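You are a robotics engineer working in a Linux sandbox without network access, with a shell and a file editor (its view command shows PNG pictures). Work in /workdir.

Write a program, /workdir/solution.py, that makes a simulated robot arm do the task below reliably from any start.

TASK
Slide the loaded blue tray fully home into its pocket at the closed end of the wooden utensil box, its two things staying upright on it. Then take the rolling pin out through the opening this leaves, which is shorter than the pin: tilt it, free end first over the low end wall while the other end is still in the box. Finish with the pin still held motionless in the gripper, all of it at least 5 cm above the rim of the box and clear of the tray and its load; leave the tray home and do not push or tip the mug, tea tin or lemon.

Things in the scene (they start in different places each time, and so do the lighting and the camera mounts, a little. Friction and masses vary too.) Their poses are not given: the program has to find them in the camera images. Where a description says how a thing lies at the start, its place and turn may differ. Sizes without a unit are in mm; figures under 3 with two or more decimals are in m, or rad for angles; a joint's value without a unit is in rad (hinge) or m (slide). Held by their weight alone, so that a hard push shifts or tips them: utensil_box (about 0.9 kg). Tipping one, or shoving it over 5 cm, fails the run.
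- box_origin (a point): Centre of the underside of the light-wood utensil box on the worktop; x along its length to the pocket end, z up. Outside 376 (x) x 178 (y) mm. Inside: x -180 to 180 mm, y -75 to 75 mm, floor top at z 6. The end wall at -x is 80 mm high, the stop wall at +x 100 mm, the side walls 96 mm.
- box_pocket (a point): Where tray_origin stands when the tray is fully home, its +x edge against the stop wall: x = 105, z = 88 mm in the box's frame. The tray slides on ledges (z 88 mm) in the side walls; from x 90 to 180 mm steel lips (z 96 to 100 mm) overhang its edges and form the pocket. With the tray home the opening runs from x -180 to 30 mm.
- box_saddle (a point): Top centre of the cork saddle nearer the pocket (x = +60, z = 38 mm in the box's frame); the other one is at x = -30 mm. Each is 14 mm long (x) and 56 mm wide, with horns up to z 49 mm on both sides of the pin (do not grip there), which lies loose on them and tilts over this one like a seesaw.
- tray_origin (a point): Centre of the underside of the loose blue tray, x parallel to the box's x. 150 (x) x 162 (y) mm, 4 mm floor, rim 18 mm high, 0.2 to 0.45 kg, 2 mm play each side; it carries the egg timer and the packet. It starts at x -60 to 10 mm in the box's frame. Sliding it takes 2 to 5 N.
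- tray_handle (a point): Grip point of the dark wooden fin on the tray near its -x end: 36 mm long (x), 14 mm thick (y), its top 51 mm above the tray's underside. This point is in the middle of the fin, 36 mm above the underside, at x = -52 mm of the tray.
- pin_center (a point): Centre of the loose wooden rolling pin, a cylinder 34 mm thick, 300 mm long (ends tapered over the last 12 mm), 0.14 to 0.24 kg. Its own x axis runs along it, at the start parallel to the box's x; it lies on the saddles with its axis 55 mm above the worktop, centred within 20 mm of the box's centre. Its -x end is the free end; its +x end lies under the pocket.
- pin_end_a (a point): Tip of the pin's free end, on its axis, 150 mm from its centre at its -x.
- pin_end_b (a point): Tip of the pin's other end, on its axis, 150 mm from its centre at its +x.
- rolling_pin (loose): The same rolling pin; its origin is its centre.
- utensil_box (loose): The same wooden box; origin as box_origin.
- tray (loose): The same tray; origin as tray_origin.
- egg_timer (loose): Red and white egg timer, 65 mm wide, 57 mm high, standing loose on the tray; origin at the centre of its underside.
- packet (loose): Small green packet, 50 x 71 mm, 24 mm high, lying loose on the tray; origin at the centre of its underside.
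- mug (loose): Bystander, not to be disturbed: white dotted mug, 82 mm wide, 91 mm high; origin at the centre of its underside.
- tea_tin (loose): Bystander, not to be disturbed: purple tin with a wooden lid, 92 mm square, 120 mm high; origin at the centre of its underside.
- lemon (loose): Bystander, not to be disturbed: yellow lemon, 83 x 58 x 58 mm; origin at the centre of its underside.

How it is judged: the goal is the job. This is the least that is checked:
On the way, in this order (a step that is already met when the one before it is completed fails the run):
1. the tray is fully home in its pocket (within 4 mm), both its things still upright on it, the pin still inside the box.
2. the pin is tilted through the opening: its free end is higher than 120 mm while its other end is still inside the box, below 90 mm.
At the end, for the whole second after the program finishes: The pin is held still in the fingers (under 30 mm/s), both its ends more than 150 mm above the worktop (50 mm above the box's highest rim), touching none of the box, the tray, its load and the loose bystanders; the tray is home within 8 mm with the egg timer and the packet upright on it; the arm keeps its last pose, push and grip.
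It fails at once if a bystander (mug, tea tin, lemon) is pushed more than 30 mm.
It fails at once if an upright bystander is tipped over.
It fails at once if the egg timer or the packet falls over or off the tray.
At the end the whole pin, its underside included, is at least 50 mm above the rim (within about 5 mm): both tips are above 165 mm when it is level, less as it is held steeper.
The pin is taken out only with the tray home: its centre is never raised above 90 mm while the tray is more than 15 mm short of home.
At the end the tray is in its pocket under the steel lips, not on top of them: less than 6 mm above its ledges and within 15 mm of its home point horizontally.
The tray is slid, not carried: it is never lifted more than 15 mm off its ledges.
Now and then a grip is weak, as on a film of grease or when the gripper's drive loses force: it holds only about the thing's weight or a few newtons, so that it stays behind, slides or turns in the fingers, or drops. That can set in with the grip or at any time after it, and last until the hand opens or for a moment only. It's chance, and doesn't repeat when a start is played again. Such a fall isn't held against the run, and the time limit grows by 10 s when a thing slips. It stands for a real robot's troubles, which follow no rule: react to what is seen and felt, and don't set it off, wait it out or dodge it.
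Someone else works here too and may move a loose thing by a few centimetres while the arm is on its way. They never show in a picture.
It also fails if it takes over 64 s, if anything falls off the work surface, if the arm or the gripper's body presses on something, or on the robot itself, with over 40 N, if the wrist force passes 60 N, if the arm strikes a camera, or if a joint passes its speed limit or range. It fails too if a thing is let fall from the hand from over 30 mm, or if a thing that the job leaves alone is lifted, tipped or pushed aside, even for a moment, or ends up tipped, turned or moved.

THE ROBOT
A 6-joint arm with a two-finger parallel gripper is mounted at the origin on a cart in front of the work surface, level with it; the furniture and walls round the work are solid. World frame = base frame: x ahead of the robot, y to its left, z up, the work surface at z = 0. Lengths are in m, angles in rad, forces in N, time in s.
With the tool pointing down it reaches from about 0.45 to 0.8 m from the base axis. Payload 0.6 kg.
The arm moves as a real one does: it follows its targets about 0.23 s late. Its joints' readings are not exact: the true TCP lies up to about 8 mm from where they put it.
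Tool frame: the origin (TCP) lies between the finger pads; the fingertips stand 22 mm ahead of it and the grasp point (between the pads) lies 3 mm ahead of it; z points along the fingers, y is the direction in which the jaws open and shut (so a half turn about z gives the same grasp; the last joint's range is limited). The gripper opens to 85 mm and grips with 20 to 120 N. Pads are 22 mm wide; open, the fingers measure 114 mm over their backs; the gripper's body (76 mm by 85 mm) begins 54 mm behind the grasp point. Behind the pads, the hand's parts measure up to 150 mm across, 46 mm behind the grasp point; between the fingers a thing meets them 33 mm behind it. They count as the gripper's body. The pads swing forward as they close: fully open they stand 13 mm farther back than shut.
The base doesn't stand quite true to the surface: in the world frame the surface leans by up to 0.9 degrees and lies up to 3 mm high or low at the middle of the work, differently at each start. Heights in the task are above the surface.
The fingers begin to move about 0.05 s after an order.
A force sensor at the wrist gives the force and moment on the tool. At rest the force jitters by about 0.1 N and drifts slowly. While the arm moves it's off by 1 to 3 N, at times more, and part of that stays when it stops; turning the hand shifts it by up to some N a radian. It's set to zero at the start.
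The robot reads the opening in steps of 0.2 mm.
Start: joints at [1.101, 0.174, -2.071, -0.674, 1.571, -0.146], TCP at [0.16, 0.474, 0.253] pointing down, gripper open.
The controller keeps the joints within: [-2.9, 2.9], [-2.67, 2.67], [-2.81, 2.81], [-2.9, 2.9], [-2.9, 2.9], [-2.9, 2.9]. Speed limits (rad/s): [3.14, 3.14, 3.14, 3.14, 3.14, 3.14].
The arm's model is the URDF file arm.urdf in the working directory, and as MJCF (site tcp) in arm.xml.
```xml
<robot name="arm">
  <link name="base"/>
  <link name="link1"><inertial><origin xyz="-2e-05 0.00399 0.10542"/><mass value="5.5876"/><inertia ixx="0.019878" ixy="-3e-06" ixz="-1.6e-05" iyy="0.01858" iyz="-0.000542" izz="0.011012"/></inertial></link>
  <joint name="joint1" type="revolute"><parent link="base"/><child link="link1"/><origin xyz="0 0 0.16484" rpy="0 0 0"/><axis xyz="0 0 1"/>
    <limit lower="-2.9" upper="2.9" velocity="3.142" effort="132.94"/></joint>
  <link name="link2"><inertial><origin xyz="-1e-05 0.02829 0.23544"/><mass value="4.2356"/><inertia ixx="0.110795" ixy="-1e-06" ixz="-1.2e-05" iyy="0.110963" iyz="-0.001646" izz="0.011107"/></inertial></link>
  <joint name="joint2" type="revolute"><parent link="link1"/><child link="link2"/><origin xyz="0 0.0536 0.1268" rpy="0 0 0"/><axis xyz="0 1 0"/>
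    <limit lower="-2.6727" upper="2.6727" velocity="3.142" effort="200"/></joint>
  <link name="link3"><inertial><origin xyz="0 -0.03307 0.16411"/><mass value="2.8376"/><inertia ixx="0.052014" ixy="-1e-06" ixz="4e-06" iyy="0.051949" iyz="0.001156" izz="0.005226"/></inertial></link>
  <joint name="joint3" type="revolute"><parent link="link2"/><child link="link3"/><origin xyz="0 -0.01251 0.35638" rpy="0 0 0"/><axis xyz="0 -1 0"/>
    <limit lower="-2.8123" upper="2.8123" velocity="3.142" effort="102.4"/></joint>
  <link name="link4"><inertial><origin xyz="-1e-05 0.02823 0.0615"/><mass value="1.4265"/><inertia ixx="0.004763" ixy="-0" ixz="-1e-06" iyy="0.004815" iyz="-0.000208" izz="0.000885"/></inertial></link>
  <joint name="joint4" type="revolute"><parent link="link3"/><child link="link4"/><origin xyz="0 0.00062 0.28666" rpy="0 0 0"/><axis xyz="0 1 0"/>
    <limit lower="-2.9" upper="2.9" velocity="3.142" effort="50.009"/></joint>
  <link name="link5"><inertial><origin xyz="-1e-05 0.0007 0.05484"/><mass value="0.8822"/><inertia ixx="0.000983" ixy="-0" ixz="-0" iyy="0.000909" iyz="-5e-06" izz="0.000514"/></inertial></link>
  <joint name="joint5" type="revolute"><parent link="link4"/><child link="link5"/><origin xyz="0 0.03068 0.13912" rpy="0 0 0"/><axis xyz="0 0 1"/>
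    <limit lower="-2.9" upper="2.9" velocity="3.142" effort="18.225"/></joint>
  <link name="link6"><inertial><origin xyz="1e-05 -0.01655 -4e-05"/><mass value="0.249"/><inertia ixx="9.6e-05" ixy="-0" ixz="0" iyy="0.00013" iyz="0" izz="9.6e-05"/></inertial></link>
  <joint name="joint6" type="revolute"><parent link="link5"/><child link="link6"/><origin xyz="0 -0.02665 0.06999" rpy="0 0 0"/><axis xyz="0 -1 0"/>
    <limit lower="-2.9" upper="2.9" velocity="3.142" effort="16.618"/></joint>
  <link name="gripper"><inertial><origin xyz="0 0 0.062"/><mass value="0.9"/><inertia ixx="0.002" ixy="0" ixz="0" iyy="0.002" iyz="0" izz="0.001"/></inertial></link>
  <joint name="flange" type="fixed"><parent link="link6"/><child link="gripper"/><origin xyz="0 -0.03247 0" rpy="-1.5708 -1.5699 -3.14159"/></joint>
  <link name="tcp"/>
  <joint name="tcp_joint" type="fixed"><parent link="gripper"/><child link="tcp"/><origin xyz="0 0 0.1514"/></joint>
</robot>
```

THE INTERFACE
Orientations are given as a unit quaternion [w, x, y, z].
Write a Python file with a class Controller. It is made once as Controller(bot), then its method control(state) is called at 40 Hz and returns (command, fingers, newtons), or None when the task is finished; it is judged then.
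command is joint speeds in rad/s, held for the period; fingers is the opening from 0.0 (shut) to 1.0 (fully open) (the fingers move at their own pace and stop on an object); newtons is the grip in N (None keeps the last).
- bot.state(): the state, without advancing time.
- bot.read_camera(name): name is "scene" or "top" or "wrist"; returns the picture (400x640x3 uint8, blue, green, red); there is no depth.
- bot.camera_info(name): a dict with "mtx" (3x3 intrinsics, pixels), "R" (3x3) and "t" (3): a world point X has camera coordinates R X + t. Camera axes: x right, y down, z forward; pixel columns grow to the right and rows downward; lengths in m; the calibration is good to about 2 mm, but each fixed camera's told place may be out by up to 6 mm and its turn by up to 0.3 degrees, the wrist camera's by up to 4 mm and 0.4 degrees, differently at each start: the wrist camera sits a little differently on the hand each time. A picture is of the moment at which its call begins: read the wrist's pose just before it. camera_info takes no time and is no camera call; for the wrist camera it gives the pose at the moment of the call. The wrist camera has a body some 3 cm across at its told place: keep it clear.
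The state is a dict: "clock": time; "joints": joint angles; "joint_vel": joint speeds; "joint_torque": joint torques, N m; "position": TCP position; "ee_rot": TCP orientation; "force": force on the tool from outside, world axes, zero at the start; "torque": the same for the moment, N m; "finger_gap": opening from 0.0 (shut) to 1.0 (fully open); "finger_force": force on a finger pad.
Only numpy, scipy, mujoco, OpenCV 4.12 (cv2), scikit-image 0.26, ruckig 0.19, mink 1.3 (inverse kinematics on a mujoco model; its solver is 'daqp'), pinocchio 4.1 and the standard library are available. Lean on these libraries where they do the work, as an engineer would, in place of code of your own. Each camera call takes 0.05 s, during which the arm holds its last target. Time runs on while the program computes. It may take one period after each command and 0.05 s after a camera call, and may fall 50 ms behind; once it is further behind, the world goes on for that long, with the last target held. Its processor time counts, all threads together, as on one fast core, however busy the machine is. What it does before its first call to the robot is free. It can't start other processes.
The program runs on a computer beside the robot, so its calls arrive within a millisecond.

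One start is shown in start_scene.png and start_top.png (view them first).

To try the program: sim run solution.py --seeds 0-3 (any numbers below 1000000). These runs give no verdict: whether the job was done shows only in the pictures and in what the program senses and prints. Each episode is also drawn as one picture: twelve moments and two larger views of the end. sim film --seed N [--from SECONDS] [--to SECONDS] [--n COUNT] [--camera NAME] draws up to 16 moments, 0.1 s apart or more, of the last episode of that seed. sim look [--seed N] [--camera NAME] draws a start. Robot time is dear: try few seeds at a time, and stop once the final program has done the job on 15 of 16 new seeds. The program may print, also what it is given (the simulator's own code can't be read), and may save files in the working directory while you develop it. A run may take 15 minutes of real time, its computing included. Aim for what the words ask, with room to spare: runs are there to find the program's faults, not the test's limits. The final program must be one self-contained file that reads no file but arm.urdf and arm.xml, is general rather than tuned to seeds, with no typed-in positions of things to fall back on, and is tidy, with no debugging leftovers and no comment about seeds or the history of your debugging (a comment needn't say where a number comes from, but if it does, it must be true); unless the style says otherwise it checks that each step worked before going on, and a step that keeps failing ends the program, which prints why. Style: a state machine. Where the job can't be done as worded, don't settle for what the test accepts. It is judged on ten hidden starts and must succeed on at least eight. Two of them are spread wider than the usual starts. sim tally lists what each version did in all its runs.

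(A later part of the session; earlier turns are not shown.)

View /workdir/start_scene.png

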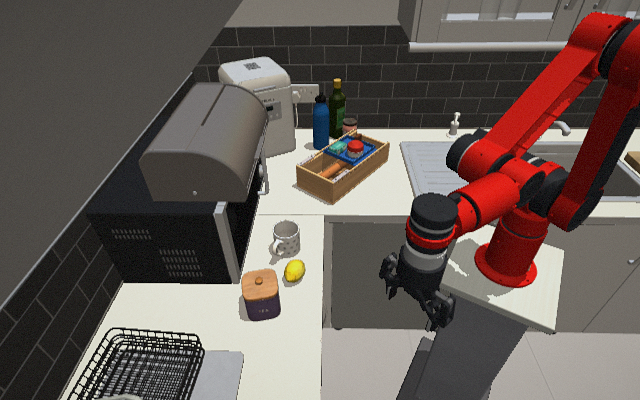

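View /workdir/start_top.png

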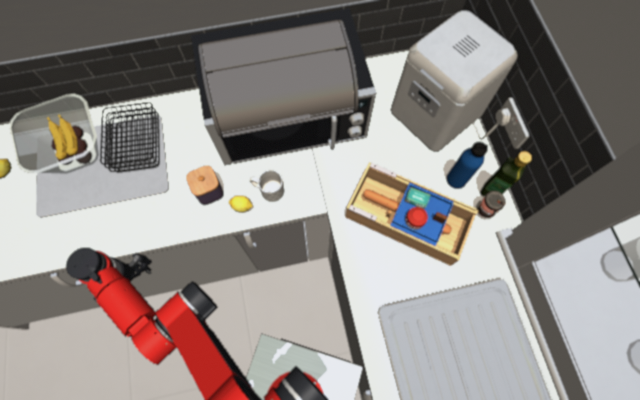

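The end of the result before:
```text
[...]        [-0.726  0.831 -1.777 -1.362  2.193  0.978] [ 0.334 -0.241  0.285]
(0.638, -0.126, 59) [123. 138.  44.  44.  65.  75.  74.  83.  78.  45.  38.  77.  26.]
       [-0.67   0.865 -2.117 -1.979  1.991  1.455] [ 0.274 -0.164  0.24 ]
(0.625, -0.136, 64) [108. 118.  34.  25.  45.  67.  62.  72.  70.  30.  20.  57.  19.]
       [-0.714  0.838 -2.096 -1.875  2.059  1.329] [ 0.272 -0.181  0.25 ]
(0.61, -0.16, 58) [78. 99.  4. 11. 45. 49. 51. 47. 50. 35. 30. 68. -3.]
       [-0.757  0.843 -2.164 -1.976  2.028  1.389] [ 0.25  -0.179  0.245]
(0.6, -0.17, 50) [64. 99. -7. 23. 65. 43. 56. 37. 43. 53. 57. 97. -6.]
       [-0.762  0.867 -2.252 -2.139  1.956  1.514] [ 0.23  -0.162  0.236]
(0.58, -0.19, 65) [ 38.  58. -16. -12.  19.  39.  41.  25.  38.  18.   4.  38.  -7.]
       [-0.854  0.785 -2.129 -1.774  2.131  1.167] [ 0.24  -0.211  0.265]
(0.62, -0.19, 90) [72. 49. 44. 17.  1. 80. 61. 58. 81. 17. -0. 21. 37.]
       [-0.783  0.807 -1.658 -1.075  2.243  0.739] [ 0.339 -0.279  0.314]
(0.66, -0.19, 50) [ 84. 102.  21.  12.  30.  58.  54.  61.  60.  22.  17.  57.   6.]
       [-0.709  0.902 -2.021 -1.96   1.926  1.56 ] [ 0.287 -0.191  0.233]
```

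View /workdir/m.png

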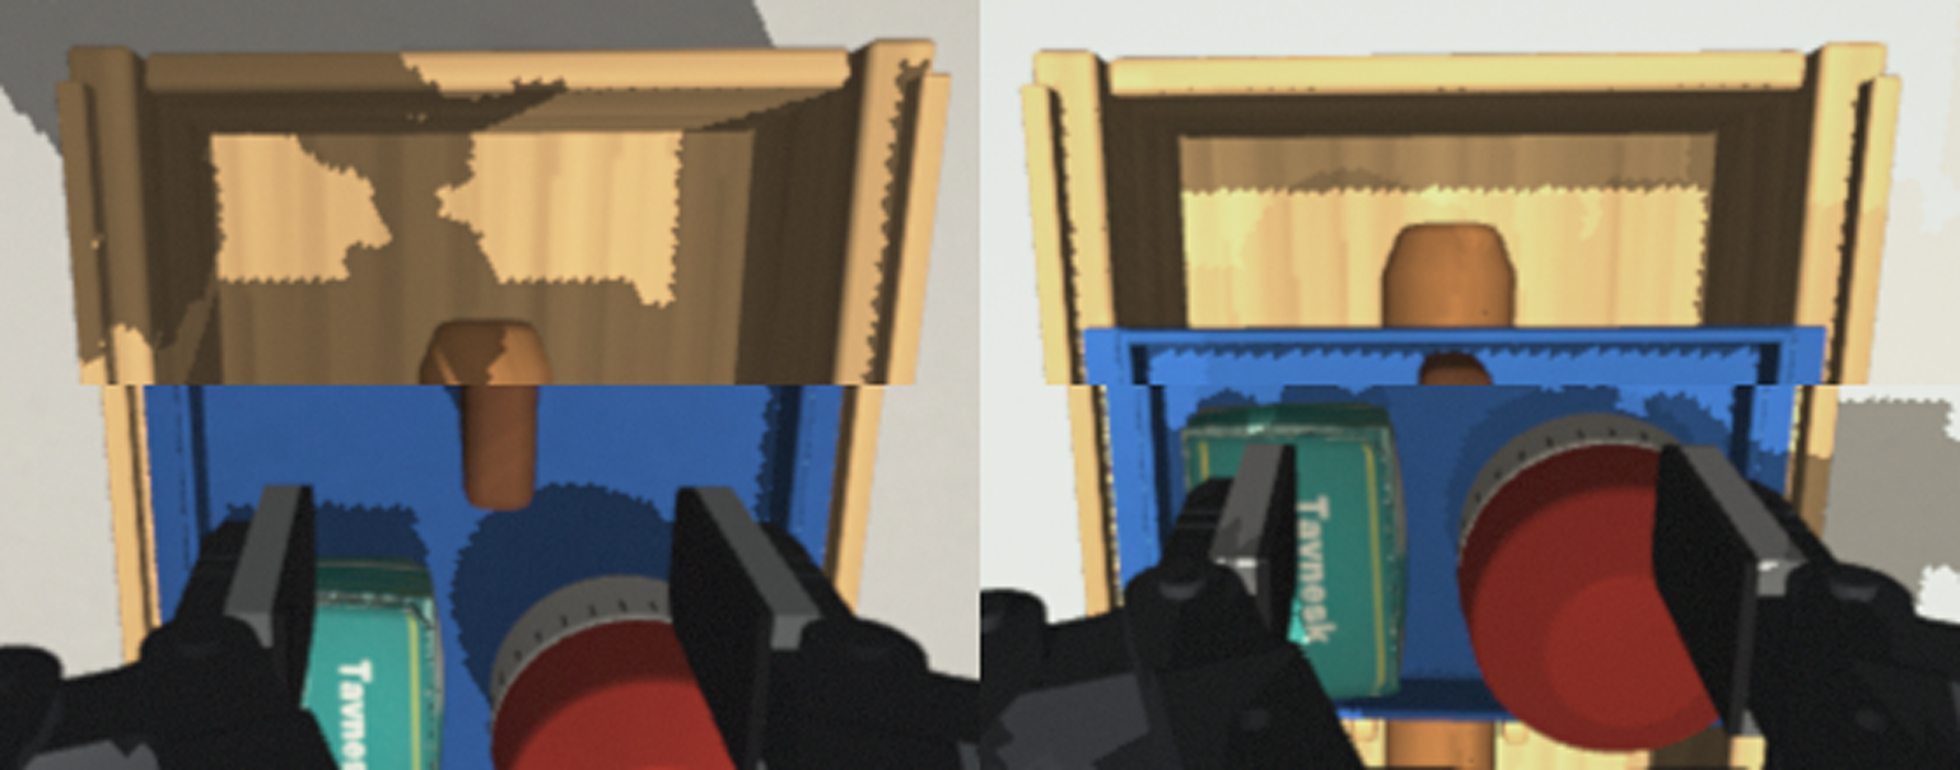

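```bash
cd /workdir; python3 - <<'E'
s=open('t4.py').read()
s=s[:s.index('poses=')]+'''
paths=dict(pre=[(-.07,.2,0,0),(-.155,.172,-15,0),(-.155,.112,0,0)],pre20=[(-.07,.2,0,0),(-.15,.172,-20,0),(-.155,.112,0,0)],
f40=[(-.14,.113,-3,0),(-.145,.187,15,40)],f45=[(-.14,.113,-3,0),(-.145,.187,15,45)],f50=[(-.14,.113,-3,0),(-.145,.187,15,50)],
g45=[(-.14,.113,-3,0),(-.14,.15,-3,35),(-.145,.187,15,45)],h45=[(-.14,.113,-3,0),(-.14,.15,-3,35),(-.145,.20,10,45)],
B=[(-.07,.2,0,0),(-.12,.19,-15,15)],reh=[(-.07,.2,0,0),(-.15,.17,-12,0),(-.15,.09,0,0)])
print(list(paths))
for b in [(.644,-.155,82),(.638,-.126,59),(.625,-.136,64),(.61,-.16,58),(.60,-.17,50),(.58,-.19,65),(.62,-.19,90),(.66,-.19,50),(.66,-.19,95)]:
    print(b,np.array([min(clear(*b,*(np.array(p)*(1-u)+np.array(q)*u)) for p,q in zip(P,P[1:]) for u in np.linspace(0,1,7)) for P in paths.values()]).round())
'''
open('t4.py','w').write(s)
E
python3 t4.py
```

```text
cap [0.159 0.481 0.507]
['pre', 'pre20', 'f40', 'f45', 'f50', 'g45', 'h45', 'B', 'reh']
(0.644, -0.155, 82) [83. 83. 20. 26. 30. 46. 34. 83. 83.]
(0.638, -0.126, 59) [ 76.  76.  65.  68.  72.  90.  90. 123.  89.]
(0.625, -0.136, 64) [ 68.  68.  48.  52.  55.  76.  76. 108.  79.]
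(0.61, -0.16, 58) [46. 49. 42. 47. 48. 59. 59. 78. 53.]
(0.6, -0.17, 50) [37. 41. 48. 50. 52. 55. 55. 64. 42.]
(0.58, -0.19, 65) [23. 31. 26. 30. 31. 38. 38. 38. 22.]
(0.62, -0.19, 90) [72. 72. 19. 22. 27. 38. 29. 52. 71.]
(0.66, -0.19, 50) [58. 59. 37. 40. 44. 64. 64. 84. 68.]
(0.66, -0.19, 95) [45. 45. 24. 28. 34. 44. 29. 45. 45.]
```

```bash
cd /workdir; cat > solution.py <<'E'
"""Slide the tray home, then tilt the rolling pin out of the utensil box.

The controller is a state machine:

    locate -> approach -> survey -> calibrate -> push_tray -> survey
           -> find_pin -> grasp -> withdraw -> lift -> confirm

Each state checks its own result. A failed step leads back to survey, by way of
set_down if the pin was in the hand. A step that keeps failing ends the program.

Poses are 4x4 matrices, lengths are in m, and the angles given to pose() in degrees.
"""
from collections import Counter, namedtuple
from itertools import product

import cv2
import mink
import mujoco
import numpy as np
import ruckig
from numpy.linalg import inv, norm
from scipy import ndimage
from scipy.optimize import least_squares
from scipy.spatial.transform import Rotation

DT = 0.025

# The box and its contents, in the box's frame.
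BOX_HALF_X, BOX_HALF_Y = 0.188, 0.089
INNER_HALF_X = 0.180
FLOOR_Z, END_WALL_Z, LEDGE_Z, SIDE_WALL_Z, RIM_Z = 0.006, 0.080, 0.088, 0.096, 0.100
LIPS_X = 0.090
TRAY_HALF_X, TRAY_HALF_Y, TRAY_FLOOR, TRAY_RIM = 0.075, 0.081, 0.004, 0.018
TRAY_HOME_X = 0.105
OPENING_X = TRAY_HOME_X - TRAY_HALF_X
OPEN_SADDLE_X, HORN_Z = -0.030, 0.049
PIN_HALF, PIN_RADIUS, PIN_TAPER, PIN_TIP_RADIUS = 0.150, 0.017, 0.012, 0.011
PIN_REST_Z = 0.055

# The gripper.
JAW_SPAN, PAD_HALF, GRASP_AHEAD = 0.085, 0.011, 0.003
OPEN = 0.6              # straddles the pin and the tray's fin, and fits in the box
OPEN_TIP_Z = 0.0187     # fingertips ahead of the TCP at that opening
GRIP_FORCE = 80.0

# The plan, in the box's frame.
HOME_TOLERANCE = 0.0025
PUSH_Z = 0.113          # TCP height that lays the fingers against the tray's rim
GRIP_LEAN = 15.0        # keeps the gripper's body off the fin as the pin tilts
GATE_TILT = 11.0        # at this tilt the pin clears saddle, tray and end wall ...
GATE_Z = 0.066          # ... if its axis passes under the tray's edge at this height
CLEAR_X = 0.004         # where the pin's inner end is brought before it is lifted
FINAL_Z = 0.190
FINAL_ROLL = 45.0       # rolling the hand about the pin keeps the wrist below the wall cabinet
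SLIP_LIMIT = 0.005
MAX_FAILURES = 4


class StepFailed(Exception):
    """A state's check did not pass."""


# ---------------------------------------------------------------- geometry

def pose(x=0.0, y=0.0, z=0.0, pitch=0.0, roll=0.0, yaw=0.0):
    T = np.eye(4)
    T[:3, :3] = Rotation.from_euler("ZXY", [yaw, roll, pitch], degrees=True).as_matrix()
    T[:3, 3] = x, y, z
    return T


def hand_pose(x, z, lean=0.0, roll=0.0, y=0.0):
    """Fingers down, camera on the -x side, wrist leaning towards -x."""
    return pose(x, y, z, pitch=180.0 - lean, roll=roll)


def nudged(T, step):
    """T moved by a translation and a rotation vector in its own frame."""
    D = np.eye(4)
    D[:3, :3] = cv2.Rodrigues(step[3:])[0]
    D[:3, 3] = step[:3]
    return T @ D


def apply(T, points):
    return np.asarray(points) @ T[:3, :3].T + T[:3, 3]


def distance(A, B):
    return norm(A[:3, 3] - B[:3, 3])


def pin_tips(pin):
    return apply(pin, [[-PIN_HALF, 0, 0], [PIN_HALF, 0, 0]])


def pin_along(centre, axis):
    """Pose of a pin with the given centre and axis, its y axis level."""
    return pose(*centre, pitch=-np.degrees(np.arcsin(axis[2])),
                yaw=np.degrees(np.arctan2(axis[1], axis[0])))


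def pin_in_gate(inner_x):
    """The pin on the line along which it is drawn out, its inner end at inner_x."""
    z = GATE_Z - (inner_x - OPENING_X) * np.tan(np.radians(GATE_TILT))
    return pose(inner_x, 0, z, pitch=GATE_TILT) @ pose(-PIN_HALF)


def choose_grip(pin):
    """Hand pose in the pin's frame, as near its centre as the box leaves room for."""
    for along in sorted(np.arange(-0.09, 0.06, 0.001), key=lambda s: abs(s + 0.002)):
        x, y, z = apply(pin, [along, 0, 0])
        at_tray = x > OPENING_X - 0.024
        at_horns = -0.028 < x - OPEN_SADDLE_X < 0.024 and z < HORN_Z + 0.028
        at_wall = x < -INNER_HALF_X + 0.022
        if not (at_tray or at_horns or at_wall):
            back = GRASP_AHEAD + max(0.0, FLOOR_Z + 0.024 - z)
            towards_middle = np.degrees(np.arctan2(y, 0.12)) if abs(y) > 0.01 else 0.0
            return hand_pose(along, 0, GRIP_LEAN, towards_middle) @ pose(z=-back)
    raise StepFailed("there is no room to grip the pin where it lies")


def progress(length, speed, acceleration):
    """Share of a rest-to-rest move that is done after each control period."""
    move, trajectory = ruckig.InputParameter(1), ruckig.Trajectory(1)
    length = max(length, 1e-5)
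    move.target_position = [length]
    move.max_velocity, move.max_acceleration = [speed], [acceleration]
    move.max_jerk = [10 * acceleration]
    ruckig.Ruckig(1).calculate(move, trajectory)
    times = np.append(np.arange(DT, trajectory.duration, DT), trajectory.duration)
    return [trajectory.at_time(t)[0][0] / length for t in times]


# ---------------------------------------------------------------- colours
# Tests on white-balanced blue, green, red values. They use ratios, so shadows don't matter.

def channels(colours):
    return colours[..., 0], colours[..., 1], colours[..., 2]


def is_grey(colours):
    b, g, r = channels(colours)
    most = np.maximum(np.maximum(b, g), r)
    return most - np.minimum(np.minimum(b, g), r) < 0.18 * most + 7


def is_coloured(colours):
    return ~is_grey(colours)


def is_worktop(colours):
    return is_grey(colours) & (colours[..., 1] > 50)


def is_wood(colours):
    b, g, r = channels(colours)
    return (b < 0.78 * r - 3) & (g < 1.05 * r) & (g - b > 0.22 * (r - b))


def is_pin(colours):
    _, g, r = channels(colours)
    return is_wood(colours) & (g < 0.745 * r)


def is_not_pin(colours):
    return ~is_pin(colours)


def is_behind_pin(colours):
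    return (is_wood(colours) | is_worktop(colours)) & ~is_pin(colours)


def is_blue(colours):
    b, g, r = channels(colours)
    return (b > 1.25 * g) & (b > 1.6 * r + 8)


def is_red(colours):
    b, g, r = channels(colours)
    return (r > 2.2 * g + 5) & (r > 2.2 * b + 5)


def is_green(colours):
    b, g, r = channels(colours)
    return (g > 1.25 * r + 5) & (g > 0.95 * b)


# ---------------------------------------------------------------- pictures

def white_balance(picture):
    """Channel gains that make the worktop grey."""
    pixels = picture[::6, ::6].reshape(-1, 3).astype(np.float32)
    pale = pixels[(pixels.min(1) > 0.7 * pixels.max(1)) & (pixels.max(1) > 70)]
    return 1 / np.median(pale / pale[:, 1:2], axis=0) if len(pale) else np.ones(3, np.float32)


class View:
    """A white-balanced picture with its camera's pose and the hand's pose at that moment."""

    def __init__(self, image, matrix, camera, hand):
        self.image, self.matrix, self.camera, self.hand = image, matrix, camera, hand
        self.projection = matrix @ inv(camera)[:3]

    def project(self, T, points):
        """Pixels and depths of points given in the frame T."""
        p = apply(self.projection @ T, points)
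        return p[:, :2] / np.maximum(p[:, 2:], 1e-3), p[:, 2]

    def eye(self, T):
        """The camera's place in the frame T."""
        return apply(inv(T), self.camera[:3, 3])

    def region(self, T, xs, ys, zs):
        """Mask of the pixels covered by a cuboid given in the frame T."""
        corners, _ = self.project(T, list(product(xs, ys, zs)))
        mask = np.zeros(self.image.shape[:2], np.uint8)
        cv2.fillConvexPoly(mask, cv2.convexHull(np.int32(corners)), 1)
        return mask > 0


def sample(image, pixels):
    """The image at a 2-D array of pixels; black outside it."""
    return cv2.remap(image, np.float32(pixels), None, cv2.INTER_LINEAR)


# ---------------------------------------------------------------- outline fitting

Edge = namedtuple("Edge", "name start end outward samples")
Shape = namedtuple("Shape", "outline inside outside")   # outline(eye) lists the silhouette's edges


def box_outline(eye):
    end_z = END_WALL_Z if eye[0] > -BOX_HALF_X else 0.0
    edges = [Edge("end", (-BOX_HALF_X, -0.066, end_z), (-BOX_HALF_X, 0.066, end_z), (-1, 0, 0), 24)]
    for name, side in (("left", 1), ("right", -1)):
        y, z = side * BOX_HALF_Y, SIDE_WALL_Z if side * eye[1] < BOX_HALF_Y else 0.0
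        edges.append(Edge(name, (-0.172, y, z), (LIPS_X - 0.008, y, z), (0, side, 0), 44))
    return edges


def tray_outline(eye):
    x, z = -TRAY_HALF_X, TRAY_RIM if eye[0] > -TRAY_HALF_X else 0.0
    edges = []
    for side in (1, -1):
        y = side * TRAY_HALF_Y
        edges += [Edge("end", (x, side * 0.012, z), (x, side * 0.066, z), (-1, 0, 0), 16),
                  Edge("side", (-0.068, y, TRAY_FLOOR), (-0.022, y, TRAY_FLOOR), (0, side, 0), 8)]
    return edges


def pin_outline(eye):
    axis, height = np.array([1.0, 0, 0]), norm(eye[1:])
    near = np.array([0, *eye[1:]]) / height
    across = np.array([0, -near[2], near[1]])
    sine = min(PIN_RADIUS / height, 1.0)
    shaft = (PIN_HALF - PIN_TAPER - 0.003) * axis
    edges = []
    for name, side in (("left", 1), ("right", -1)):
        limb = PIN_RADIUS * (sine * near + side * np.sqrt(1 - sine ** 2) * across)
        tip = side * PIN_HALF * axis + np.sign(PIN_HALF - side * eye[0]) * PIN_TIP_RADIUS * near
        edges += [Edge(name, limb - shaft, limb + shaft, side * across, 54),
                  Edge("tip", tip - 0.004 * across, tip + 0.004 * across, side * axis, 6)]
    return edges


def fingertip_outline(_eye):
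    edges = []
    for name, side in (("left", 1), ("right", -1)):
        y, z = side * OPEN * JAW_SPAN / 2, OPEN_TIP_Z
        edges += [Edge(name, (0.009, y, z), (-0.007, y, z), (0, -side, 0), 14),
                  Edge("end", (PAD_HALF, y + side * 0.0015, z), (PAD_HALF, y + side * 0.0055, z),
                       (1, 0, 0), 6)]
    return edges


BOX = Shape(box_outline, is_wood, is_worktop)
TRAY = Shape(tray_outline, is_blue, is_wood)
PIN = Shape(pin_outline, is_pin, is_behind_pin)
HELD_PIN = Shape(pin_outline, is_pin, is_not_pin)
FINGERTIPS = Shape(fingertip_outline, is_grey, is_coloured)


def match_outline(view, shape, T, reach):
    """Search up to `reach` pixels across the outline expected at pose T for the real one.

    Returns, for each sample that found it: the edge's name, the point on the shape,
    the outline's normal in the picture and the pixel found.
    """
    edges = shape.outline(view.eye(T))
    counts = [e.samples for e in edges]
    points = np.vstack([np.linspace(e.start, e.end, e.samples) for e in edges])
    along = np.repeat([np.subtract(e.end, e.start) for e in edges], counts, axis=0)
    outward = np.repeat([e.outward for e in edges], counts, axis=0)
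    pixels, depth = view.project(T, points)
    normals = (view.project(T, points + 0.01 * along)[0] - pixels)[:, ::-1] * [1, -1]
    side = np.sum(normals * (view.project(T, points + 0.001 * outward)[0] - pixels), axis=1)
    normals *= (np.sign(side) / (norm(normals, axis=1) + 1e-12))[:, None]

    steps = np.arange(-reach - 5, reach + 6)
    profile = sample(view.image, pixels[:, None] + steps[:, None] * normals[:, None])
    inside, outside = shape.inside(profile), shape.outside(profile)
    in_picture = profile[..., 1] > 0
    at = np.arange(5, len(steps) - 5)
    crossing = (in_picture[:, at - 4] & inside[:, at - 3] & inside[:, at - 2] & inside[:, at]
                & ~inside[:, at + 1] & outside[:, at + 3] & outside[:, at + 4] & in_picture[:, at + 5])
    found = np.flatnonzero(crossing.any(1) & (depth > 0.03))
    last = at[np.where(crossing[found], abs(steps[at] + 0.5), np.inf).argmin(1)]

    # The mix of the two colours around the crossing places it to a fraction of a pixel.
    window = profile[found[:, None], last[:, None] + np.arange(-2, 4)]
    window = window - window[:, -1:]
    mix = np.einsum("nkc,nc->nk", window, window[:, 0])
    offset = steps[last] - 2.5 + np.clip(mix / (mix[:, :1] + 1e-6), 0, 1).sum(1)
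    names = np.repeat([e.name for e in edges], counts)
    return names[found], points[found], normals[found], pixels[found] + offset[:, None] * normals[found]


def fit(views, shape, guess, shift, turn, reaches):
    """Fit a shape's pose to its outline in the views, narrowing the search by `reaches`.

    `shift` (m) and `turn` (degrees) say how uncertain the guess is along and about its own
    axes. Returns the pose and, by edge name, the number of samples that agree with it.
    """
    spread = np.r_[shift, np.radians(turn)]
    basis = np.diag(spread)[:, spread > 0]

    def misses(x, matches):
        T = nudged(guess, basis @ x)
        return np.concatenate([np.sum((view.project(T, points)[0] - pixels) * normals, axis=1)
                               for view, (_, points, normals, pixels) in zip(views, matches)])

    def residuals(x, matches, scale):
        miss = misses(x, matches) / scale
        return np.r_[scale * miss / np.sqrt(1 + miss ** 2), x]

    x = np.zeros(basis.shape[1])
    for reach in reaches:
        matches = [match_outline(view, shape, nudged(guess, basis @ x), reach) for view in views]
        x = least_squares(residuals, x, args=(matches, reach / 3), method="lm", ftol=1e-3).x
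    names = np.concatenate([match[0] for match in matches])
    return nudged(guess, basis @ x), Counter(names[abs(misses(x, matches)) < 1.5].tolist())


# ---------------------------------------------------------------- finding things

def search_box(view):
    """Rough pose of the box: the best match of its footprint on a map of the worktop."""
    cell, half = 0.006, 40
    xs, ys = np.arange(0.1, 1.15, cell), np.arange(-0.85, 0.85, cell)
    grid = np.stack(np.meshgrid(xs, ys, [0.07]), axis=-1)[:, :, 0]
    pixels, _ = view.project(np.eye(4), grid.reshape(-1, 3))
    plan = sample(view.image, pixels.reshape(len(ys), len(xs), 2))
    blue = is_blue(plan)
    boxlike = np.float32(is_wood(plan) | blue | is_green(plan))
    u, v = cell * (np.indices((2 * half + 1,) * 2)[::-1] - half)

    def match(yaw):
        along, across = u * np.cos(yaw) + v * np.sin(yaw), v * np.cos(yaw) - u * np.sin(yaw)
        beyond = np.maximum(abs(along) - BOX_HALF_X, abs(across) - BOX_HALF_Y - 0.008)
        within = beyond < 0
        template = np.float32(2.0 * within - (beyond < 0.025)) / np.float32(within.sum())
        _, score, _, corner = cv2.minMaxLoc(cv2.matchTemplate(boxlike, template, cv2.TM_CCORR))
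        return score, yaw, corner, along, within

    score, yaw, (col, row), along, within = max(map(match, np.radians(np.arange(0, 180, 3))),
                                                key=lambda m: m[0])
    patch = np.s_[row:row + 2 * half + 1, col:col + 2 * half + 1]
    tray = along[within & blue[patch]]
    load = along[within & (is_red(plan[patch]) | is_green(plan[patch]))]
    if score < 0.4 or len(tray) < 50 or len(load) < 10:
        raise StepFailed("the box with its loaded tray is not in the overhead picture")
    pocket_ahead = load.mean() > tray.mean()    # the fin takes up the tray's other end
    return pose(xs[col + half], ys[row + half], yaw=np.degrees(yaw) + (0 if pocket_ahead else 180))


def search_pin(views, box):
    """World pose of the pin, however it lies in the opening, from two wrist views."""
    grid = np.mgrid[-0.26:OPENING_X:0.006, -0.10:0.10:0.004, 0.005:0.15:0.005]
    points = grid.reshape(3, -1).T
    on_axis = np.ones(len(points), bool)
    for view in views:
        fin = view.region(box, (OPENING_X, OPENING_X + 0.045), (-0.012, 0.012), (LEDGE_Z, 0.142))
        mask = cv2.medianBlur(np.uint8(is_pin(view.image) & ~fin), 5)
        pixels, depth = view.project(box, points)
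        room = ndimage.map_coordinates(cv2.distanceTransform(mask, cv2.DIST_L2, 3), pixels.T[::-1], order=0)
        on_axis &= room * depth / view.matrix[0, 0] > 0.7 * PIN_RADIUS
    labels = ndimage.label(on_axis.reshape(grid.shape[1:]), np.ones((3, 3, 3)))[0].ravel()
    core = points[labels == np.bincount(labels, minlength=2)[1:].argmax() + 1]
    slices = np.unique(core[:, 0])
    if len(slices) < 8:
        raise StepFailed("the pin is not in the box's opening")
    spine = np.float32([core[core[:, 0] == x].mean(0) for x in slices])
    axis, centre = np.float64(cv2.fitLine(spine, cv2.DIST_L1, 0, 1e-4, 1e-3)).reshape(2, 3)
    line = box @ pin_along(centre, axis * np.sign(axis[0]))
    line, _ = fit(views, PIN, line, (0, 0.02, 0.02), (0, 15, 15), (14, 8, 4))

    # Either end of the visible stretch may be a tip or just the place where the pin is hidden.
    steps = np.arange(-2 * PIN_HALF, 2 * PIN_HALF, 0.002)
    steps = steps[apply(inv(box) @ line, np.outer(steps, [1, 0, 0]))[:, 0] < OPENING_X + 0.02]
    seen = np.any([is_pin(sample(v.image, v.project(line, np.outer(steps, [1, 0, 0]))[0][None]))[0]
                   for v in views], axis=0)
    runs = ndimage.label(ndimage.binary_closing(seen, iterations=2))[0]
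    stretch = steps[runs == np.bincount(runs, minlength=2)[1:].argmax() + 1]
    if not len(stretch):
        raise StepFailed("the pin's outline is unclear")
    fits = [fit(views, PIN, line @ pose(middle), (0.03, 0.01, 0.01), (0, 5, 5), (18, 6, 3))
            for middle in (stretch[0] + PIN_HALF, stretch[-1] - PIN_HALF)]
    pin, support = max(fits, key=lambda f: sum(f[1].values()) + 3 * f[1]["tip"])
    if min(support["left"], support["right"]) < 15 or support["tip"] < 3:
        raise StepFailed("the pin's outline is unclear")
    return pin


def gap_to_tray(view, box, pin):
    """Gap between the pin's inner end and the tray's edge in an overhead view."""
    xs = np.arange(OPENING_X - 0.075, OPENING_X + 0.025, 0.001)

    def strip(ys, z):
        pixels, _ = view.project(box, [(x, y, z) for y in ys for x in xs])
        return sample(view.image, pixels.reshape(len(ys), len(xs), 2))

    edge_z = LEDGE_Z + (TRAY_RIM if view.eye(box)[0] > OPENING_X else 0.0)
    tray = is_blue(strip(np.arange(-0.06, 0.06, 0.003), edge_z)).mean(0) > 0.4
    if not tray[10:].any():
        raise StepFailed("the tray's edge is not where it should be")
    edge = 10 + tray[10:].argmax()
    width = 0.002 * is_pin(strip(np.arange(-0.03, 0.03, 0.002), pin_tips(pin)[1, 2])).sum(0)
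    shaft = np.flatnonzero(ndimage.binary_opening(width[:edge] > 0.8 * PIN_RADIUS, iterations=4))
    return xs[edge] - xs[shaft[-1] if len(shaft) else 0]


def load_on_tray(view, tray):
    """Whether the egg timer and the packet both show above the tray."""
    above = view.region(tray, (-TRAY_HALF_X, TRAY_HALF_X), (-TRAY_HALF_Y, TRAY_HALF_Y), (0.0, 0.06))
    colours = view.image[above]
    return is_red(colours).sum() > 20 and is_green(colours).sum() > 10


# ---------------------------------------------------------------- the arm

class Arm:
    """Motions, as generators of one command per control period, and the cameras."""

    def __init__(self, bot):
        self.kinematics = mink.Configuration(mujoco.MjModel.from_xml_path("arm.xml"))
        self.task = mink.FrameTask("tcp", "site", position_cost=1.0, orientation_cost=0.3)
        self.bot = bot
        self.fingers = OPEN
        self.mount_error = np.zeros(3)  # the wrist camera's true place less its told one, tool axes
        self.gains = {}
        self.state = bot.state()
        self.rebase()

    def rebase(self):
        """Take the joints of the arm at rest as its targets."""
        self.joints = np.array(self.state["joints"])

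    def hand(self):
        """The measured pose of the TCP."""
        T = pose(*self.state["position"])
        T[:3, :3] = Rotation.from_quat(np.roll(self.state["ee_rot"], -1)).as_matrix()
        return T

    def look(self, name, rebalance=False):
        self.state = self.bot.state()
        info, hand = self.bot.camera_info(name), self.hand()
        picture = self.bot.read_camera(name)
        camera = inv(np.vstack([np.c_[info["R"], info["t"]], [0, 0, 0, 1]]))
        if name == "wrist":
            camera[:3, 3] += hand[:3, :3] @ self.mount_error
        if rebalance or name not in self.gains:
            self.gains[name] = white_balance(picture)
        image = cv2.transform(cv2.GaussianBlur(np.float32(picture), (3, 3), 0.6), np.diag(self.gains[name]))
        return View(image, np.array(info["mtx"]), camera, hand)

    def solve(self, target, seed, iterations):
        self.kinematics.update(seed)
        self.task.set_target(mink.SE3.from_matrix(target))
        for _ in range(iterations):
            step = mink.solve_ik(self.kinematics, [self.task], 1.0, "daqp", damping=1e-5)
            self.kinematics.integrate_inplace(step, min(1.0, 0.3 / (abs(step).max() + 1e-9)))
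        if norm(self.task.compute_error(self.kinematics)) > 0.003:
            raise StepFailed("the pose is out of the arm's reach")
        return self.kinematics.q.copy()

    def command(self, joints):
        step = joints - self.joints
        speeds = step / max(DT, abs(step).max() / 2.0)
        self.joints = self.joints + speeds * DT
        return speeds, self.fingers, GRIP_FORCE

    def hold(self, seconds):
        for _ in range(round(seconds / DT)):
            yield self.command(self.joints)

    def settle(self):
        """Wait until the arm has caught up with its targets."""
        yield from self.hold(0.3)
        for _ in range(30):
            if abs(self.state["joint_vel"]).max() < 0.012:
                break
            yield self.command(self.joints)

    def swing(self, goal, speed=1.3):
        """Move straight in joint space."""
        start = self.joints
        for share in progress(abs(goal - start).max(), speed, 2.5):
            yield self.command(start + share * (goal - start))

    def swing_to(self, target):
        """Swing to a fingers-down pose, keeping the arm's posture."""
        seed = self.joints.copy()
        seed[0] = np.arctan2(target[1, 3], target[0, 3])
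        seed[5] = (seed[0] - np.arctan2(target[1, 0], target[0, 0]) + np.pi) % (2 * np.pi) - np.pi
        yield from self.swing(self.solve(target, seed, 20))

    def move(self, target, speed=0.2, force_limit=20.0, watch=None):
        """Move the TCP straight, calling `watch` five times a second. Resistance fails the step."""
        self.kinematics.update(self.joints)
        start = self.kinematics.get_transform_frame_to_world("tcp", "site").as_matrix()
        change = inv(start) @ target
        step = np.r_[change[:3, 3], Rotation.from_matrix(change[:3, :3]).as_rotvec()]
        rest_force = np.array(self.state["force"])
        trail = []
        for tick, share in enumerate(progress(max(norm(step[:3]), 0.2 * norm(step[3:])), speed, 0.6)):
            trail.append(np.array(self.state["joints"]))
            if norm(self.state["force"] - rest_force) > force_limit:
                for _ in range(8):
                    yield self.command(trail[max(0, tick - 4)])
                yield from self.settle()
                raise StepFailed("the hand met resistance")
            if watch and tick % 6 == 5:
                watch()
            yield self.command(self.solve(nudged(start, share * step), self.joints, 2))


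# ---------------------------------------------------------------- the task

class Controller:
    """Each state is a generator of commands that returns the next state."""

    def __init__(self, bot):
        cv2.setNumThreads(1)
        self.arm = Arm(bot)
        self.parked = self.arm.joints.copy()
        self.calibrated = False
        self.box = None         # the box in the world
        self.tray_x = None      # the tray's place along the box
        self.overview = None    # the wrist view of the last survey
        self.pin = None         # the pin in the box's frame, where it lay when last free
        self.grip = None        # the hand in the pin's frame
        self.held = None        # the pin in the hand's frame, as seen when the fingers closed
        self.way_back = []      # poses of the pin that lead back to a place to let go of it
        self.commands = self.run()

    def control(self, state):
        self.arm.state = state
        return next(self.commands, None)

    def run(self):
        recovery = {self.locate: self.locate, self.approach: self.locate, self.survey: self.stand_back,
                    self.withdraw: self.set_down, self.lift: self.set_down, self.confirm: self.set_down,
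                    self.grasp: self.release, self.set_down: self.release}
        failures = Counter()
        state = self.locate
        while state:
            try:
                state = yield from state()
            except StepFailed as reason:
                failures[state] += 1
                print(f"{self.arm.state['clock']:.1f} s: {state.__name__} failed: {reason}")
                if failures[state] >= MAX_FAILURES:
                    print(f"Giving up: {state.__name__} has failed {MAX_FAILURES} times.")
                    return
                state = recovery.get(state, self.survey)
        print("Done: the tray is home and the pin is held above the box.")

    # States

    def locate(self):
        """Find the box from overhead."""
        yield from self.arm.hold(0.1)
        self.box = search_box(self.arm.look("top"))
        return self.approach

    def approach(self):
        """Swing over the box."""
        yield from self.arm.swing_to(pose(z=0.02) @ self.survey_pose())
        yield from self.arm.settle()
        self.arm.rebase()
        return self.survey

    def stand_back(self):
        """Clear the overhead camera's view."""
        yield from self.arm.swing(self.parked)
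        return self.locate

    def survey(self):
        """Measure the box and the tray from above, and pick the next step."""
        for _ in range(3):
            yield from self.arm.move(self.survey_pose())
            yield from self.arm.settle()
            self.overview = self.arm.look("wrist", rebalance=True)
            if self.measure_box(self.overview) < 0.012:
                break
        self.measure_tray(self.overview)
        if not self.calibrated:
            return self.calibrate
        return self.find_pin if self.tray_is_home() else self.push_tray

    def calibrate(self):
        """Find where the wrist camera really sits from the fingertips, seen against the box."""
        yield from self.arm.move(self.above_tray_end())
        yield from self.arm.settle()
        view = self.arm.look("wrist")
        seen, support = fit([view], FINGERTIPS, view.hand, (0.005,) * 3, (0, 0, 0), (18, 6, 3))
        if min(support["left"], support["right"], support["end"]) < 5:
            raise StepFailed("the fingertips don't show clearly")
        self.arm.mount_error -= (inv(view.hand) @ seen)[:3, 3]
        self.calibrated = True
        return self.push_tray

    def push_tray(self):
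        """Push the tray's rim, a finger on each side of the fin, up to the stop wall."""
        for _ in range(3):
            above = self.above_tray_end()
            if distance(above, self.arm.hand()) > 0.002:
                yield from self.arm.move(above)
                yield from self.arm.settle()
            view = self.arm.look("wrist")
            self.measure_box(view)
            self.measure_tray(view)
            if distance(above, self.above_tray_end()) < 0.010:
                break
        behind = self.tray_x - TRAY_HALF_X - PAD_HALF - 0.010
        home = OPENING_X - PAD_HALF
        yield from self.arm.move(self.box @ hand_pose(behind, PUSH_Z), 0.10, 12.0)
        yield from self.arm.move(self.box @ hand_pose(home - 0.004, PUSH_Z), 0.07)
        yield from self.arm.move(self.box @ hand_pose(home + 0.002, PUSH_Z), 0.015)
        yield from self.arm.settle()
        yield from self.arm.move(self.box @ hand_pose(home - 0.012, PUSH_Z), 0.10, 40.0)

        yield from self.arm.move(self.survey_pose(), force_limit=40.0)
        yield from self.arm.settle()
        self.overview = self.arm.look("wrist")
        self.measure_box(self.overview)
        self.measure_tray(self.overview)
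        if not self.tray_is_home():
            raise StepFailed(f"the tray is {1000 * (TRAY_HOME_X - self.tray_x):.0f} mm short of home")
        return self.find_pin

    def find_pin(self):
        """Measure the pin from the survey's view and a second one from the side."""
        self.check_load()
        yield from self.arm.move(self.box @ hand_pose(-0.11, 0.185, -15, self.towards_base(28)))
        yield from self.arm.settle()
        view = self.arm.look("wrist")
        self.check_unmoved(view)
        pin = inv(self.box) @ search_pin([self.overview, view], self.box)
        centre, axis = pin[:3, 3], pin[:3, 0]
        if abs(pin_tips(pin)[0, 2] - PIN_REST_Z) < 0.006 and abs(centre[2] - PIN_REST_Z) < 0.006:
            centre[2], axis[2] = PIN_REST_Z, 0.0    # it lies on both saddles
        self.pin = pin_along(centre, axis)
        self.grip = choose_grip(self.pin)
        return self.grasp

    def grasp(self):
        """Line up over the pin, close on it and note how it sits in the hand."""
        yield from self.arm.move(self.box @ self.pin @ self.grip @ pose(z=-0.055))
        yield from self.arm.settle()
        view = self.arm.look("wrist")
        self.check_unmoved(view)
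        pin, support = fit([view], PIN, self.box @ self.pin, (0, 0.005, 0), (0, 0, 0.5), (14, 6))
        if support["left"] + support["right"] < 12:
            raise StepFailed("the pin is no longer where it was seen")
        self.pin = inv(self.box) @ pin
        yield from self.arm.move(pin @ self.grip, 0.07, 12.0)
        yield from self.arm.settle()
        self.arm.fingers = 0.0
        yield from self.arm.hold(0.6)
        self.held = self.see_held_pin(inv(self.grip), (12, 5, 3))
        return self.withdraw

    def withdraw(self):
        """Tilt the free end above the low wall and draw the pin out from under the tray."""
        free, inner = pin_tips(self.pin)
        self.way_back = [self.pin]
        if inner[0] > CLEAR_X:
            if free[2] < END_WALL_Z:    # back away from the fin as far as the end wall allows
                slide = min(max((self.pin @ self.grip)[0, 3] + 0.012, 0.0), free[0] + INNER_HALF_X - 0.008)
            else:
                slide = 0.0
            tilted = pin_in_gate(self.pin[0, 3] - slide + PIN_HALF * np.cos(np.radians(GATE_TILT)))
            yield from self.carry(tilted, 0.05)
        self.way_back = []
        yield from self.carry(pin_in_gate(CLEAR_X), 0.10)
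        yield from self.arm.settle()
        self.check_grip()
        gap = gap_to_tray(self.arm.look("top"), self.box, pin_in_gate(CLEAR_X))
        if gap < 0.6 * (OPENING_X - CLEAR_X):
            raise StepFailed("the pin's inner end is not clear of the tray")
        return self.lift

    def lift(self):
        """Steepen the pin, raise it through the opening and level it above the box."""
        def raised(inner_z, tilt, roll):
            return pose(CLEAR_X, 0, inner_z, pitch=tilt) @ pose(-PIN_HALF, roll=self.towards_base(roll))

        self.way_back = [pose(z=-0.004) @ pin_in_gate(CLEAR_X)]
        for pin in (raised(0.072, 17, 0), raised(0.110, 16, 35), raised(FINAL_Z, 0, FINAL_ROLL)):
            yield from self.carry(pin, 0.14)
            self.way_back.insert(0, pin)
        return self.confirm

    def confirm(self):
        """Check that the pin is held high enough and the tray is still home with its load."""
        yield from self.arm.settle()
        self.check_load()
        self.check_grip()
        tips = pin_tips(inv(self.box) @ self.arm.hand() @ inv(self.grip))
        if tips[:, 2].min() - PIN_RADIUS < RIM_Z + 0.055:
            raise StepFailed("the pin is not high enough")
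        return None

    def set_down(self):
        """Bring a pin that is still between the fingers back down to the box."""
        yield from self.arm.hold(0.1)
        if not self.way_back:
            return self.release
        axis = (inv(self.held) @ self.see_held_pin(self.held, (40, 20, 8, 3)))[:3, 0]
        turned = np.clip(-np.degrees(np.arcsin(axis[2])), -30, 10)
        for pin in self.way_back[:-1]:
            yield from self.arm.move(self.box @ pin @ self.grip, 0.2, 10.0)
        rest = self.box @ self.way_back[-1] @ self.grip
        if len(self.way_back) > 1:
            rest = rest @ pose(pitch=-turned)
        yield from self.arm.move(rest, 0.05, 8.0)
        yield from self.arm.settle()
        return self.release

    def release(self):
        """Open the fingers and back off."""
        self.arm.fingers = OPEN
        yield from self.arm.hold(0.5)
        hand = inv(self.box) @ self.arm.hand()
        rise = np.clip(0.14 - hand[2, 3], 0.0, 0.08)
        yield from self.arm.move(self.box @ hand @ pose(z=-rise), 0.15)
        return self.survey

    # Poses, measurements and checks shared by the states

    def survey_pose(self):
        """Where the wrist camera sees the end wall and, between the fingers, the pocket's mouth."""
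        return self.box @ hand_pose(-0.072, 0.205)

    def above_tray_end(self):
        """Behind the tray's rim, leaning away from the wall cabinet when far from the pocket."""
        x = min(self.tray_x - TRAY_HALF_X - 0.020, -0.075)
        return self.box @ hand_pose(x, 0.175, np.interp(x, [-0.12, -0.075], [-15, -2]))

    def towards_base(self, degrees):
        """A roll about the box's length that takes the wrist towards the robot's base."""
        return -degrees * np.sign(inv(self.box)[1, 3])

    def tray_pose(self):
        return self.box @ pose(self.tray_x, 0, LEDGE_Z)

    def tray_is_home(self):
        return self.tray_x > TRAY_HOME_X - HOME_TOLERANCE

    def measure_box(self, view):
        """Update the box's pose; returns how far it changed."""
        box, _ = fit([view], BOX, self.box, (0.05, 0.05, 0), (0, 0, 15), (80, 30))
        level = pose(*box[:3, 3], yaw=np.degrees(np.arctan2(box[1, 0], box[0, 0])))
        box, support = fit([view], BOX, level, (0.02, 0.02, 0.01), (0.2, 1.5, 5), (14, 5, 3))
        if min(support["left"], support["right"], support["end"]) < 8:
            raise StepFailed("the box's outline is unclear")
        change, self.box = distance(self.box @ pose(-0.1), box @ pose(-0.1)), box
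        return change

    def measure_tray(self, view):
        """Update the tray's place along the box."""
        xs, ys = np.arange(-INNER_HALF_X, LIPS_X, 0.002), np.arange(-0.035, 0.036, 0.005)
        pixels, _ = view.project(self.box, [(x, y, LEDGE_Z) for y in ys for x in xs])
        blue = is_blue(sample(view.image, pixels.reshape(len(ys), len(xs), 2))).sum(0) >= 4
        guess = self.box @ pose(xs[blue.argmax()] + TRAY_HALF_X, 0, LEDGE_Z)
        tray, support = fit([view], TRAY, guess, (0.02, 0.002, 0), (0, 0, 1), (12, 3))
        if support["end"] < 6:
            raise StepFailed("the tray's edge is unclear")
        self.tray_x = (inv(self.box) @ tray)[0, 3]

    def check_unmoved(self, view):
        for name, shape, expected in (("box", BOX, self.box), ("tray", TRAY, self.tray_pose())):
            seen, support = fit([view], shape, expected, (0.03, 0.03, 0), (0, 0, 0), (60, 15, 6))
            if sum(support.values()) >= 12 and distance(seen, expected) > 0.006:
                raise StepFailed(f"the {name} has moved")

    def check_load(self):
        if not any(load_on_tray(self.arm.look(name), self.tray_pose()) for name in ("top", "scene")):
            raise StepFailed("the egg timer or the packet is missing from the tray")

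    def see_held_pin(self, expected, reaches):
        """The pin's pose in the hand's frame; its place along its own axis is not seen."""
        if abs(self.arm.state["finger_gap"] * JAW_SPAN - 2 * PIN_RADIUS) > 0.007:
            raise StepFailed("the pin is not between the fingers")
        view = self.arm.look("wrist")
        pin, support = fit([view], HELD_PIN, view.hand @ expected, (0, 0.001, 0.015), (0, 15, 0.5), reaches)
        if min(support["left"], support["right"]) < 6:
            raise StepFailed("the pin is out of place in the fingers")
        return inv(view.hand) @ pin

    def check_grip(self):
        marks = np.outer(self.grip[0, 3] + np.array([-0.08, 0.0]), [1, 0, 0])
        slip = norm(apply(self.see_held_pin(self.held, (10, 3)), marks) - apply(self.held, marks), axis=1).max()
        if slip > SLIP_LIMIT:
            raise StepFailed(f"the pin has slipped {1000 * slip:.0f} mm in the fingers")

    def carry(self, pin, speed):
        """Move the held pin to a pose in the box's frame, watching the grip."""
        yield from self.arm.move(self.box @ pin @ self.grip, speed, 10.0, self.check_grip)
E
cat > devtail.py <<'E'

import pickle, time, os
np.set_printoptions(precision=1,suppress=True,linewidth=170)
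def fmt(T): return np.r_[T[:3,3]*1000,Rotation.from_matrix(T[:3,:3]).as_euler('ZYX',degrees=True)]
_fit=fit; _gap=gap_to_tray; CUR=[None]
def fit(views,shape,guess,shift,turn,reaches):
    T,s=_fit(views,shape,guess,shift,turn,reaches); c=CUR[0]
    n=[k for k in 'BOX TRAY PIN HELD_PIN FINGERTIPS'.split() if globals()[k] is shape][0]
    ref=np.eye(4) if n=='BOX' else inv(c.box) if n in('TRAY','PIN') else inv(guess)
    st=c.arm.state
    c.note('  %s %s %s'%(n,fmt(ref@T),dict(s))+(' F%s ff%.0f gap%.1f'%(c.box[:3,:3].T@st['force'],st['finger_force'],st['finger_gap']*85) if n=='HELD_PIN' else ''))
    return T,s
def gap_to_tray(*a):
    g=_gap(*a);CUR[0].note('  GAP %.0f'%(g*1000));return g
class Bot:
    def __init__(s,b): s.b=b;s.pics=[];s.state=b.state;s.camera_info=b.camera_info
    def read_camera(s,n):
        c=CUR[0];i=s.b.camera_info(n);p=s.b.read_camera(n);s.pics.append((n,p,i,c.arm.state,c.box,c.arm.mount_error.copy(),c.now));return p
_C=Controller
class Controller(_C):
    def __init__(s,bot):
        CUR[0]=s;s.lines=[];s.log=[];s.now='';s.t0={};s.tag='%d'%(time.time()*1000%1e8)
        for n in 'locate approach stand_back survey calibrate push_tray find_pin grasp withdraw lift confirm set_down release'.split():
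            def mk(n,f):
                def g():
                    s.now=n;s.t0.setdefault(n,s.arm.state['clock']);s.note(n);return (yield from f())
                g.__name__=n;return g
            setattr(s,n,mk(n,getattr(s,n)))
        s.b=Bot(bot);super().__init__(s.b)
    def note(s,x): s.lines.append('%.2f %s'%(s.arm.state['clock'],x))
    def control(s,st):
        r=super().control(st);s.log.append((s.now,st,s.box))
        if r is not None and FAULT and FAULT[0] in s.t0 and 0<st['clock']-s.t0[FAULT[0]]-FAULT[1]<FAULT[2] and r[1]==0: r=(r[0],FAULT[3],20)
        if r is None:
            print('tag',s.tag);open('d/%s.txt'%s.tag,'w').write('\n'.join(s.lines)+'\n');pickle.dump((s.b.pics,s.log),open('d/%s.pkl'%s.tag,'wb'))
        return r
E
cat > dev.sh <<'E'
#!/bin/bash
(cat solution.py; echo "FAULT=${2:-None}"; cat devtail.py) > dev.py; sim run dev.py --seeds $1
E
chmod +x dev.sh; ./dev.sh 2; cat $(ls -t d/*.txt|head -1)
```

```text
seed 2: ran (22.77 s)
  peaks (forces smoothed over 0.04 s; joint_speed as a share of its limit): {'wrist_N': 2.27, 'joint_speed': 0.55}
  printed:
    11.9 s: find_pin failed: the pin is not in the box's opening
    15.1 s: find_pin failed: the pin is not in the box's opening
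    18.3 s: find_pin failed: the pin is not in the box's opening
    21.4 s: find_pin failed: the pin is not in the box's opening
    Giving up: find_pin has failed 4 times.
    tag 14527751
seed 2 drawn, picture: /workdir/pics/film_6_2.png
1 run
0.00 locate
0.10 approach
2.62 survey
3.45   BOX [ 631.8 -125.     0.    60.3    0.     0. ] {'end': 24, 'right': 1}
3.45   BOX [ 632.5 -127.2  -10.3   59.4   -0.4   -0. ] {'end': 23, 'left': 28, 'right': 34}
3.45   TRAY [-18.    0.6  88.   -0.2   0.    0. ] {'end': 32, 'side': 16}
3.45 calibrate
4.65   FINGERTIPS [-4.4  0.3 -0.9  0.   0.   0. ] {'left': 14, 'end': 12, 'right': 14}
4.65 push_tray
4.70   BOX [ 630.4 -132.   -10.3   59.5   -0.4   -0. ] {'end': 24, 'left': 16, 'right': 19}
4.70   BOX [ 630.3 -131.9  -10.6   59.5   -0.5    0. ] {'end': 24, 'left': 16, 'right': 18}
4.70   TRAY [-17.2   0.4  88.   -0.3   0.    0. ] {'end': 17, 'side': 4}
10.32   BOX [ 630.5 -131.1  -10.6   59.5   -0.5    0. ] {'end': 24, 'left': 26, 'right': 35}
10.32   BOX [ 630.6 -131.2  -11.2   59.5   -0.5   -0. ] {'end': 24, 'left': 26, 'right': 35}
10.32   TRAY [105.7  -0.1  88.   -0.9   0.    0. ] {'end': 22, 'side': 1}
10.32 find_pin
11.93   BOX [ 631.2 -132.7  -11.3   59.5   -0.5   -0. ] {'end': 24, 'left': 16, 'right': 11}
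11.93   TRAY [105.7   0.   88.    0.    0.    0. ] {}
11.93 survey
13.50   BOX [ 630.5 -131.2  -11.2   59.5   -0.5   -0. ] {'end': 24, 'left': 26, 'right': 35}
13.50   BOX [ 630.6 -131.2  -11.3   59.5   -0.5   -0. ] {'end': 23, 'left': 26, 'right': 35}
13.50   TRAY [105.7  -0.1  88.   -0.9   0.    0. ] {'end': 22, 'side': 1}
13.50 find_pin
15.10   BOX [ 631.2 -132.7  -11.3   59.5   -0.5   -0. ] {'end': 24, 'left': 16, 'right': 11}
15.10   TRAY [105.7   0.   88.    0.    0.    0. ] {}
15.10 survey
16.68   BOX [ 630.5 -131.3  -11.3   59.5   -0.5   -0. ] {'end': 24, 'left': 26, 'right': 35}
16.68   BOX [ 630.5 -131.2  -11.3   59.5   -0.5   -0. ] {'end': 24, 'left': 26, 'right': 35}
16.68   TRAY [105.6  -0.   88.   -0.9   0.    0. ] {'end': 22, 'side': 2}
16.68 find_pin
18.27   BOX [ 631.2 -132.7  -11.3   59.5   -0.5   -0. ] {'end': 24, 'left': 16, 'right': 11}
18.27   TRAY [105.6   0.   88.   -0.    0.   -0. ] {}
18.27 survey
19.82   BOX [ 630.5 -131.2  -11.3   59.5   -0.5   -0. ] {'end': 24, 'left': 26, 'right': 35}
19.82   BOX [ 630.5 -131.2  -11.3   59.5   -0.4   -0. ] {'end': 24, 'left': 26, 'right': 35}
19.82   TRAY [105.7   0.   88.   -0.9   0.    0. ] {'end': 22, 'side': 2}
19.82 find_pin
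21.43   BOX [ 631.1 -132.7  -11.3   59.5   -0.4   -0. ] {'end': 24, 'left': 16, 'right': 11}
21.43   TRAY [105.7  -0.   88.    0.    0.   -0. ] {}
```

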